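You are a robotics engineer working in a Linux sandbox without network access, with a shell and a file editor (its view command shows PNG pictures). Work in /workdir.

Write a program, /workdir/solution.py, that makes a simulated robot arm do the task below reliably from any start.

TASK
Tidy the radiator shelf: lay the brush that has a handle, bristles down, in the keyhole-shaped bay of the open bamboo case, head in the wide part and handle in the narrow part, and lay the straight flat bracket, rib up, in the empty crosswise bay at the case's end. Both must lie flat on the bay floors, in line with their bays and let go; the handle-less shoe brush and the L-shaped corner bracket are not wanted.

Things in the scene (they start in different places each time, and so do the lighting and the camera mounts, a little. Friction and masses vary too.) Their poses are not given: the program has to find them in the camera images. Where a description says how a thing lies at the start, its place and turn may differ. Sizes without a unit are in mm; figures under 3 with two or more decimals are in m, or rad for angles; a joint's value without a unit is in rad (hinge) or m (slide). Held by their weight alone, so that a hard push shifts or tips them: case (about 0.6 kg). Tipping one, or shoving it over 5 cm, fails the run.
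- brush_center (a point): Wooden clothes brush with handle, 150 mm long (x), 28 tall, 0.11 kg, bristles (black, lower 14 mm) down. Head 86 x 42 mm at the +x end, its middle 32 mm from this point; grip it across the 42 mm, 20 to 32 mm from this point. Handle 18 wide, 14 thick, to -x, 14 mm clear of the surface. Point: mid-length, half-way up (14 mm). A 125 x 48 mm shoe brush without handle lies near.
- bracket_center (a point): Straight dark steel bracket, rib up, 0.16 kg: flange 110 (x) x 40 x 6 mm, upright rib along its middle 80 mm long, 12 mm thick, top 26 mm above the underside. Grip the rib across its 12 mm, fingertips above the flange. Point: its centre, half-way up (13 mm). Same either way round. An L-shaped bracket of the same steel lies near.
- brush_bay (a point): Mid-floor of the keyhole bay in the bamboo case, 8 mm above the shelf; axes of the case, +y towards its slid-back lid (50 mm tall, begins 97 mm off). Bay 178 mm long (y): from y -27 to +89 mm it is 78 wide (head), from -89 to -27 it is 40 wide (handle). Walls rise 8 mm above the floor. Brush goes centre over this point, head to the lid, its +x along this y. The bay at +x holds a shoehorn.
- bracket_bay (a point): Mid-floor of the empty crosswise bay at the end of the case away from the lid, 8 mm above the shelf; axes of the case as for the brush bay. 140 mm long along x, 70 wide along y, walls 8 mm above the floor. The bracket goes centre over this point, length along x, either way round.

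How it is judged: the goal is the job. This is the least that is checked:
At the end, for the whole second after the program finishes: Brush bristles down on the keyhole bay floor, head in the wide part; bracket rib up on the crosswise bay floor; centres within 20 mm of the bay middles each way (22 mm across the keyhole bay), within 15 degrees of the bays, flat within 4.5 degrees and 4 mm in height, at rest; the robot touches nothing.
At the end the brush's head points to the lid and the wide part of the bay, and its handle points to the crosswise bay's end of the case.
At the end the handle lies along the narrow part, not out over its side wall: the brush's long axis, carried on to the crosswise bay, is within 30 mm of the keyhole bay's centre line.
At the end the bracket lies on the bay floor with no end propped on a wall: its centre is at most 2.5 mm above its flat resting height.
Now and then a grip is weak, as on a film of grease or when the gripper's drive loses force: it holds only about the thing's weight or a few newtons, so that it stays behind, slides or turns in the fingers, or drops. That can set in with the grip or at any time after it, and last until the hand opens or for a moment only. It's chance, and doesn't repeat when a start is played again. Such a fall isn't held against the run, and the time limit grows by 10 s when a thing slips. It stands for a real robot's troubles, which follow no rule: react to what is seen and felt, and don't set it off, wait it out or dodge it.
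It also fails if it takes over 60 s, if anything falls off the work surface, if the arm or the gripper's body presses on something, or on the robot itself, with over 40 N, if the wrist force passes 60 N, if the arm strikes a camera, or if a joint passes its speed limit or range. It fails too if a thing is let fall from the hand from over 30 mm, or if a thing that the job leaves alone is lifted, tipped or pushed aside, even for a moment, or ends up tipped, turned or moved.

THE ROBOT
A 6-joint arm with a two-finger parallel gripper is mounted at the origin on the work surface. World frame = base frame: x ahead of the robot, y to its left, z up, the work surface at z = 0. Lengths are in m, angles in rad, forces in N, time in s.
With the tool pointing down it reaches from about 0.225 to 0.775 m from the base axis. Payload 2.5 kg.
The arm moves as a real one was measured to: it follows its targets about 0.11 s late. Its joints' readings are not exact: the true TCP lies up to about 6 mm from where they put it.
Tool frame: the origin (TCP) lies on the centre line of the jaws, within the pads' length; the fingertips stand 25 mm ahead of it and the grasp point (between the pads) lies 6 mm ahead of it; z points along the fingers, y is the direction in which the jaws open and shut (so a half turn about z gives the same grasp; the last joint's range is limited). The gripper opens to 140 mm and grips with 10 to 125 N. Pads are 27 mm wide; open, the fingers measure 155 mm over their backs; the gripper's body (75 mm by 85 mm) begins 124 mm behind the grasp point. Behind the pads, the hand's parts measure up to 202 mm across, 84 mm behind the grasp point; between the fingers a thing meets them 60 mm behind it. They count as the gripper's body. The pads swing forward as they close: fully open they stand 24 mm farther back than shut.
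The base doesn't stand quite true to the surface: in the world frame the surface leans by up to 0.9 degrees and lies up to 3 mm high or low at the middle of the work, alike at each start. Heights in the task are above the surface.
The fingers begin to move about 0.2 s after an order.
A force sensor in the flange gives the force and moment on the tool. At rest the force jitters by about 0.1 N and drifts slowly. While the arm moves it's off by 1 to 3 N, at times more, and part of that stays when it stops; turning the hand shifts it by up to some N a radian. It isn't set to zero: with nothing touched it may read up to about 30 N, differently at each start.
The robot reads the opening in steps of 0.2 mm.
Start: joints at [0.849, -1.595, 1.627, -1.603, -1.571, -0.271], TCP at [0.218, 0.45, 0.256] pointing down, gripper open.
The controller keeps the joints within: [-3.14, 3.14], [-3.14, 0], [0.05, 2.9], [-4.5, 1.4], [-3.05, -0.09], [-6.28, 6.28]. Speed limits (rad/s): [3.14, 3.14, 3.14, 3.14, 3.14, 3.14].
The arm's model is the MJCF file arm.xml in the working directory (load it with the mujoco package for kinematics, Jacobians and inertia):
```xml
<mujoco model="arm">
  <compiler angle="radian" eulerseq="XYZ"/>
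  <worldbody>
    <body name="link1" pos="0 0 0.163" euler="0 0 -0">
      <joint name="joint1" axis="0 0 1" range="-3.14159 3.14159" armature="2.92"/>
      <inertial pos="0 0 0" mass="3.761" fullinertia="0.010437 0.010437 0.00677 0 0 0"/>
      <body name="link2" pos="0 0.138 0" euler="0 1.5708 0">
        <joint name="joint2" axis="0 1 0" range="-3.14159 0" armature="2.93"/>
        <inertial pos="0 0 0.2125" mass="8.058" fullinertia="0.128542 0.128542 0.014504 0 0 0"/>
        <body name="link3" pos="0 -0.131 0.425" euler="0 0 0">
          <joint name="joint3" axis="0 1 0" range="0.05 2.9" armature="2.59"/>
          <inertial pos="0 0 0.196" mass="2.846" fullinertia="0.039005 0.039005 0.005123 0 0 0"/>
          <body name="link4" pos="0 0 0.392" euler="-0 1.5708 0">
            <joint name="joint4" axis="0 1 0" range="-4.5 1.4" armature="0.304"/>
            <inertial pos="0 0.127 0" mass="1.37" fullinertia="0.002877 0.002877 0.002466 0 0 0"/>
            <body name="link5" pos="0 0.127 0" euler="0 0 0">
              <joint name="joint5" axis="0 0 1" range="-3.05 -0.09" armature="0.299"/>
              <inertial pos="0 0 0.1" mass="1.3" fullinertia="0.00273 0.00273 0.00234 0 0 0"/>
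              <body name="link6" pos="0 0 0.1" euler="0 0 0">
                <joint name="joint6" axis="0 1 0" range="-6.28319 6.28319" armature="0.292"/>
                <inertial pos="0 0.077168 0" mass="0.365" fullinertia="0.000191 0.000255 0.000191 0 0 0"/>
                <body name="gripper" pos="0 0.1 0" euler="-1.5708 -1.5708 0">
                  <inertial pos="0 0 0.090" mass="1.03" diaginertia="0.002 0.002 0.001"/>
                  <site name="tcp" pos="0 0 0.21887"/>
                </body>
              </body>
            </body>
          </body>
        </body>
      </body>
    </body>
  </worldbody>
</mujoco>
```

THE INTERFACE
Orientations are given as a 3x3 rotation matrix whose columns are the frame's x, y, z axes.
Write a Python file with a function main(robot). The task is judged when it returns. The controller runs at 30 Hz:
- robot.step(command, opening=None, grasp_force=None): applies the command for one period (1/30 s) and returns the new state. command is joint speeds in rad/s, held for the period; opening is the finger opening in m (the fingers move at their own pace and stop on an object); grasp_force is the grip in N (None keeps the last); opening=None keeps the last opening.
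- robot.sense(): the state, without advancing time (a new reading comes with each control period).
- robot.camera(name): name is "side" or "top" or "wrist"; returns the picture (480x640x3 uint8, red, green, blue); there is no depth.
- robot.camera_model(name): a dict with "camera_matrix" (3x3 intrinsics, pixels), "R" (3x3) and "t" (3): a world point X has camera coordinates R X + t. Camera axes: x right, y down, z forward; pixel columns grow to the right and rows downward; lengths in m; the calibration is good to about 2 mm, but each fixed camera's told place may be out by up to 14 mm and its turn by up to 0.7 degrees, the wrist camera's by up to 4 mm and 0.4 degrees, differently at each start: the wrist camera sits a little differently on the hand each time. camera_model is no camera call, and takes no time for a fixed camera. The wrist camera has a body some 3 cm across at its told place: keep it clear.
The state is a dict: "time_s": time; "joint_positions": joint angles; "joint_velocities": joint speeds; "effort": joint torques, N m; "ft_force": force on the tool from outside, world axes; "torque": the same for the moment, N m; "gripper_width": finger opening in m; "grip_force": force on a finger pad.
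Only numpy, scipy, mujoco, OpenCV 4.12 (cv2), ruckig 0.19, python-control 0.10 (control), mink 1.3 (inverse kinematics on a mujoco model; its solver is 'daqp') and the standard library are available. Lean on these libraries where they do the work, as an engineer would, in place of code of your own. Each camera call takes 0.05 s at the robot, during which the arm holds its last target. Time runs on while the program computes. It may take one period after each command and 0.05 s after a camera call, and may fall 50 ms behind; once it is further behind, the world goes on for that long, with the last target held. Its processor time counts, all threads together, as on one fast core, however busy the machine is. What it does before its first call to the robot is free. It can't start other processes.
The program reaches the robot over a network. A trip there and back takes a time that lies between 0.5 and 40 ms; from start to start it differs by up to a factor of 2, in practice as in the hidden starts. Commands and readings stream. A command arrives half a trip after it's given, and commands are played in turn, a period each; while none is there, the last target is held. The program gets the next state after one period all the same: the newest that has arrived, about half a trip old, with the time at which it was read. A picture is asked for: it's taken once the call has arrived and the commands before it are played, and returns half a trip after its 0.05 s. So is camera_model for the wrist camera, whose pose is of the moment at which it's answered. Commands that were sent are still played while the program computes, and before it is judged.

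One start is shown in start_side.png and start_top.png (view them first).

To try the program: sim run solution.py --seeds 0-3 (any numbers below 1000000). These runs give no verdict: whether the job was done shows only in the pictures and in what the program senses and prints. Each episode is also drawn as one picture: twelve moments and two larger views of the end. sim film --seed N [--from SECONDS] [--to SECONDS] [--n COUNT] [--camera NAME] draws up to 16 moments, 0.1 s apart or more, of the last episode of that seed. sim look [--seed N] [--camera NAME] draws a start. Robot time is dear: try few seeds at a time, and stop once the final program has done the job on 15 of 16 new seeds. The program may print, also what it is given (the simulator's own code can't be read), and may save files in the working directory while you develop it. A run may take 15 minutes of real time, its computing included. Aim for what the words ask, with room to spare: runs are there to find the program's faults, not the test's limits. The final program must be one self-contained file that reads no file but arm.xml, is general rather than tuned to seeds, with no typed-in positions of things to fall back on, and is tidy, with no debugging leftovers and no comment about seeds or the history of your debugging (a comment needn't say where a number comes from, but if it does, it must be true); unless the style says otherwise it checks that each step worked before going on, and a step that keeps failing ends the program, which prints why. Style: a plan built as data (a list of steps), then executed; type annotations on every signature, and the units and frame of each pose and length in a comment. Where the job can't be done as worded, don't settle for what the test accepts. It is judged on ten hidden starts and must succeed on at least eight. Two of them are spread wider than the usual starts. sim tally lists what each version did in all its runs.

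View /workdir/start_side.png

View /workdir/start_top.png

```bash
cd /workdir; ls -la; sim --help; sim run --help; nproc; python -V
```

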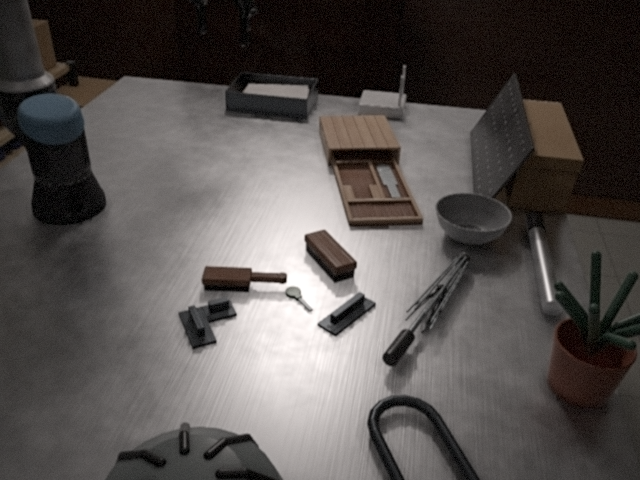

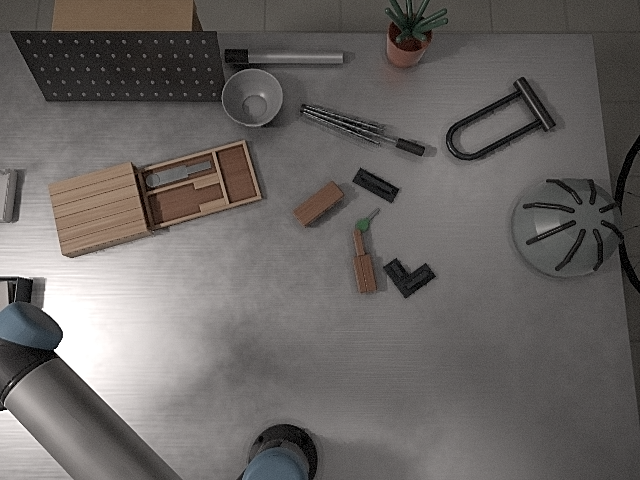

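```text
total 908
drwxr-xr-x  3 agent agent   4096 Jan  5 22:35 .
drwxr-xr-x 23 root  root    4096 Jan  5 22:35 ..
-rw-r--r--  1 agent agent   1910 Jan  1  1970 arm.xml
drwxr-xr-x  2 agent agent   4096 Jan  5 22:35 pics
-rw-r--r--  1 agent agent 454392 Jan  1  1970 start_side.png
-rw-r--r--  1 agent agent 455873 Jan  1  1970 start_top.png
usage: sim [-h] {run,look,film,tally} ...

positional arguments:
  {run,look,film,tally}

options:
  -h, --help            show this help message and exit
usage: sim run [-h] [--seeds SEEDS] [--film] program

positional arguments:
  program

options:
  -h, --help     show this help message and exit
  --seeds SEEDS
  --film
4
Python 3.13.15
```

```bash
cd /workdir; sim look --help; sim film --help; for s in 1 2 3 4 5 6; do sim look --seed $s --camera top; done; sim look --seed 1 --camera wrist; ls pics; sim tally
```

```text
usage: sim look [-h] [--seed SEED] [--camera CAMERA]

options:
  -h, --help       show this help message and exit
  --seed SEED
  --camera CAMERA
usage: sim film [-h] [--seed SEED] [--from START] [--to STOP] [--n N]
                [--camera CAMERA]

options:
  -h, --help       show this help message and exit
  --seed SEED
  --from START
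  --to STOP
  --n N
  --camera CAMERA
picture: /workdir/pics/look_1.png
picture: /workdir/pics/look_2.png
picture: /workdir/pics/look_3.png
picture: /workdir/pics/look_4.png
picture: /workdir/pics/look_5.png
picture: /workdir/pics/look_6.png
picture: /workdir/pics/look_7.png
look_1.png
look_2.png
look_3.png
look_4.png
look_5.png
look_6.png
look_7.png
no runs yet
```

```bash
cd /workdir; python -c "
import cv2,numpy as np
I=[cv2.imread(f'pics/look_{i}.png') for i in range(1,8)]
print([i.shape for i in I])
cv2.imwrite('m.png',np.vstack([np.hstack(I[0:2]),np.hstack(I[2:4]),np.hstack(I[4:6])]))"
```

View /workdir/m.png

View /workdir/pics/look_7.png

```text
[(480, 640, 3), (480, 640, 3), (480, 640, 3), (480, 640, 3), (480, 640, 3), (480, 640, 3), (480, 640, 3)]
```

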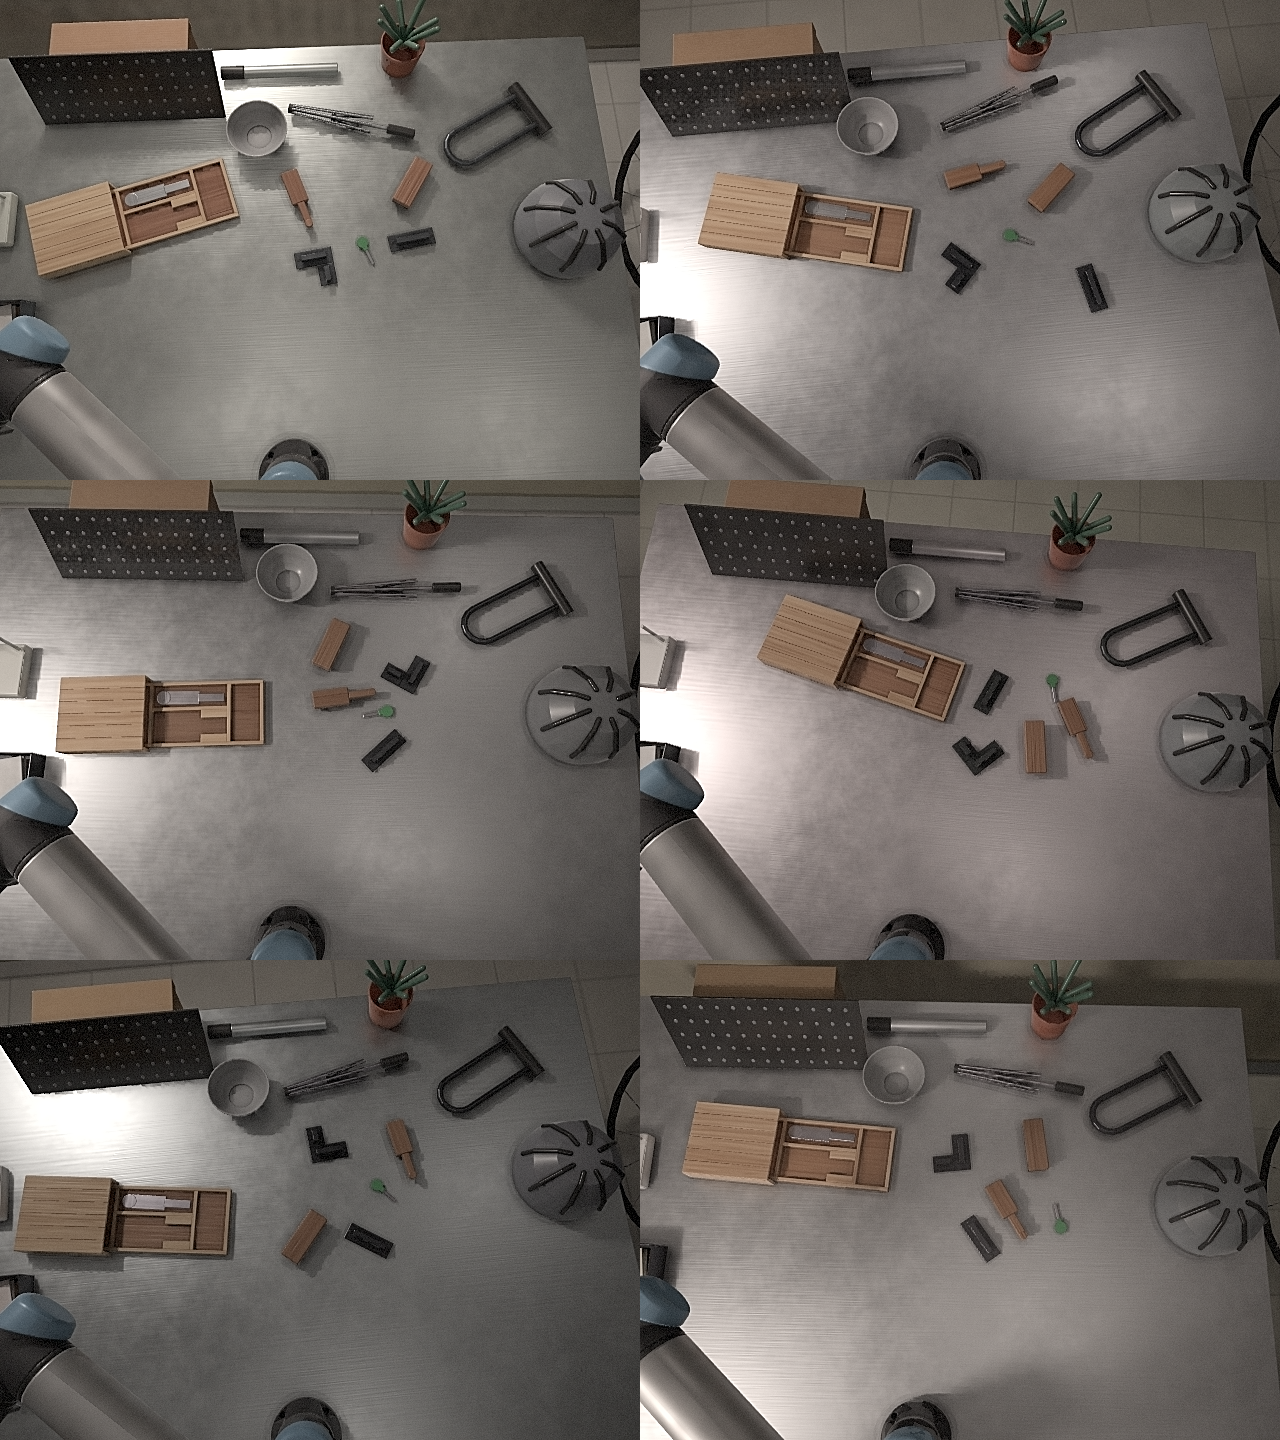

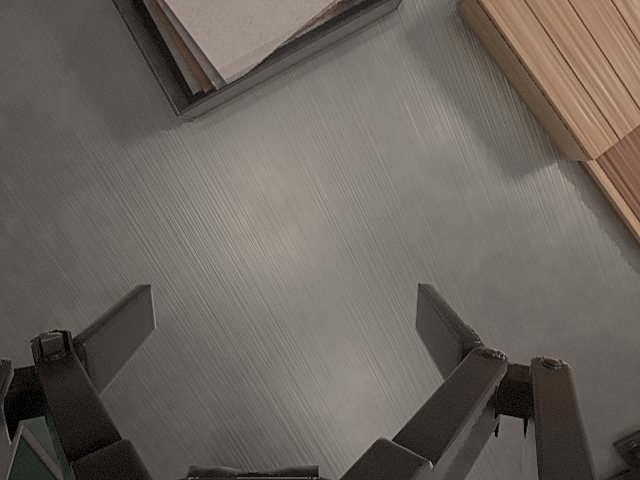

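```bash
cd /workdir; mkdir -p d; cat > probe.py <<'E'
import numpy as np, mujoco, pickle
np.set_printoptions(precision=4,suppress=True)
m=mujoco.MjModel.from_xml_path('arm.xml');d=mujoco.MjData(m)
def main(robot):
    s=robot.sense();print(s)
    d.qpos[:]=s['joint_positions'];mujoco.mj_kinematics(m,d)
    p=d.site_xpos[0];R=d.site_xmat[0].reshape(3,3);print(p,R)
    for n in ['top','side','wrist']:
        c=robot.camera_model(n);print(n,c);C=-np.array(c['R']).T@c['t'];print('pos',C)
    print('in tool',R.T@(C-p),R.T@np.array(c['R']).T)
    for i in range(45):
        s=robot.step(np.zeros(6),0.0,30);print(round(s['time_s'],3),round(s['gripper_width'],4),round(s['grip_force'],1),end=' | ')
E
sim run probe.py --seeds 1
```

```text
seed 1: ran (2.8 s)
  peaks (forces smoothed over 0.04 s; joint_speed as a share of its limit): {'wrist_N': 0.33, 'joint_speed': 0.0}
  printed:
    {'time_s': 0.0, 'joint_positions': array([ 0.8487, -1.5945,  1.6272, -1.6035, -1.5708, -0.2713]), 'joint_velocities': array([-0.0003,  0.0003, -0.0012, -0.0001,  0.0017,  0.0012]), 'effort': array([  0.2109, -22.6574, -23.6825,  -2.6217,   0.0155,   0.0061]), 'ft_force': array([  2.0011, -12.9686,  -5.8552]), 'torque': array([-0.1341,  0.0591, -0.17  ]), 'grip_force': 0.0, 'gripper_width': 0.139925}
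    [0.2178 0.4501 0.2562] [[ 0.4357  0.9001  0.    ]
     [ 0.9001 -0.4357 -0.    ]
     [-0.      0.     -1.    ]]
    top {'camera_matrix': array([[504.332 ,   0.    , 319.4762],
           [  0.    , 504.332 , 238.6563],
           [  0.    ,   0.    ,   1.    ]]), 'R': array([[-0.0387, -0.9991, -0.0188],
           [-0.9718,  0.042 , -0.2319],
           [ 0.2325,  0.0093, -0.9726]]), 't': array([-0.0383,  0.5016,  1.0909])}
    pos [ 0.2323 -0.0694  1.1765]
    side {'camera_matrix': array([[614.3792,   0.    , 299.6828],
           [  0.    , 614.3792, 242.9556],
           [  0.    ,   0.    ,   1.    ]]), 'R': array([[ 0.9804,  0.196 , -0.0185],
           [ 0.0916, -0.5377, -0.8381],
           [-0.1742,  0.82  , -0.5451]]), 't': array([-0.4894, -0.0514,  1.3143])}
    pos [ 0.7135 -1.0095  0.6643]
    wrist {'camera_matrix': array([[400.3513,   0.    , 310.3223],
           [  0.    , 400.3513, 243.9374],
           [  0.    ,   0.    ,   1.    ]]), 'R': array([[ 0.9001, -0.4356,  0.0015],
           [-0.422 , -0.8711,  0.2514],
           [-0.1082, -0.2269, -0.9679]]), 't': array([-0.0125,  0.4514,  0.5869])}
    pos [0.2652 0.521  0.4546]
    in tool [ 0.0844  0.0118 -0.1984] [[ 0.0001 -0.9679 -0.2514]
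     [ 1.     -0.0003  0.0014]
     [-0.0015 -0.2514  0.9679]]
    0.033 0.1399 0.0 | 0.067 0.1399 0.0 | 0.1 0.1399 0.0 | 0.133 0.1399 0.0 | 0.167 0.1399 0.0 | 0.2 0.1399 0.0 | 0.233 0.1341 0.0 | 0.267 0.126 0.0 | 0.3 0.1177 0.0 | 0.333 0.1094 0.0 | 0.367 0.1009 0.0 | 0.4 0.0926 0.0 | 0.433 0.0843 0.0 | 0.467 0.076 0.0 | 0.5 0.0677 0.0 | 0.533 0.0593 0.0 | 0.567 0.051 0.0 | 0.6 0.0427 0.0 | 0.633 0.0344 0.0 | 0.667 0.0261 0.0 | 0.7 0.0176 0.0 | 0.733 0.0093 0.0 | 0.767 0.0017 0.0 | 0.8 0.0002 0.0 | 0.833 0.0 0.0 | 0.867 0.0 0.0 | 0.9 0.0 0.0 | 0.933 0.0 0.0 | 0.967 0.0 0.0 | 1.0 0.0 0.0 | 1.033 0.0 0.0 | 1.067 0.0 0.0 | 1.1 0.0 0.0 | 1.133 0.0 0.0 | 1.167 0.0 0.0 | 1.2 0.0 0.0 | 1.233 0.0 0.0 | 1.267 0.0 0.0 | 1.3 0.0 0.0 | 1.333 0.0 0.0 | 1.367 0.0 0.0 | 1.4 0.0 0.0 | 1.433 0.0 0.0 | 1.467 0.0 0.0 | 1.5 0.0 0.0 | 
seed 1 drawn, picture: /workdir/pics/film_1_1.png
1 run
```

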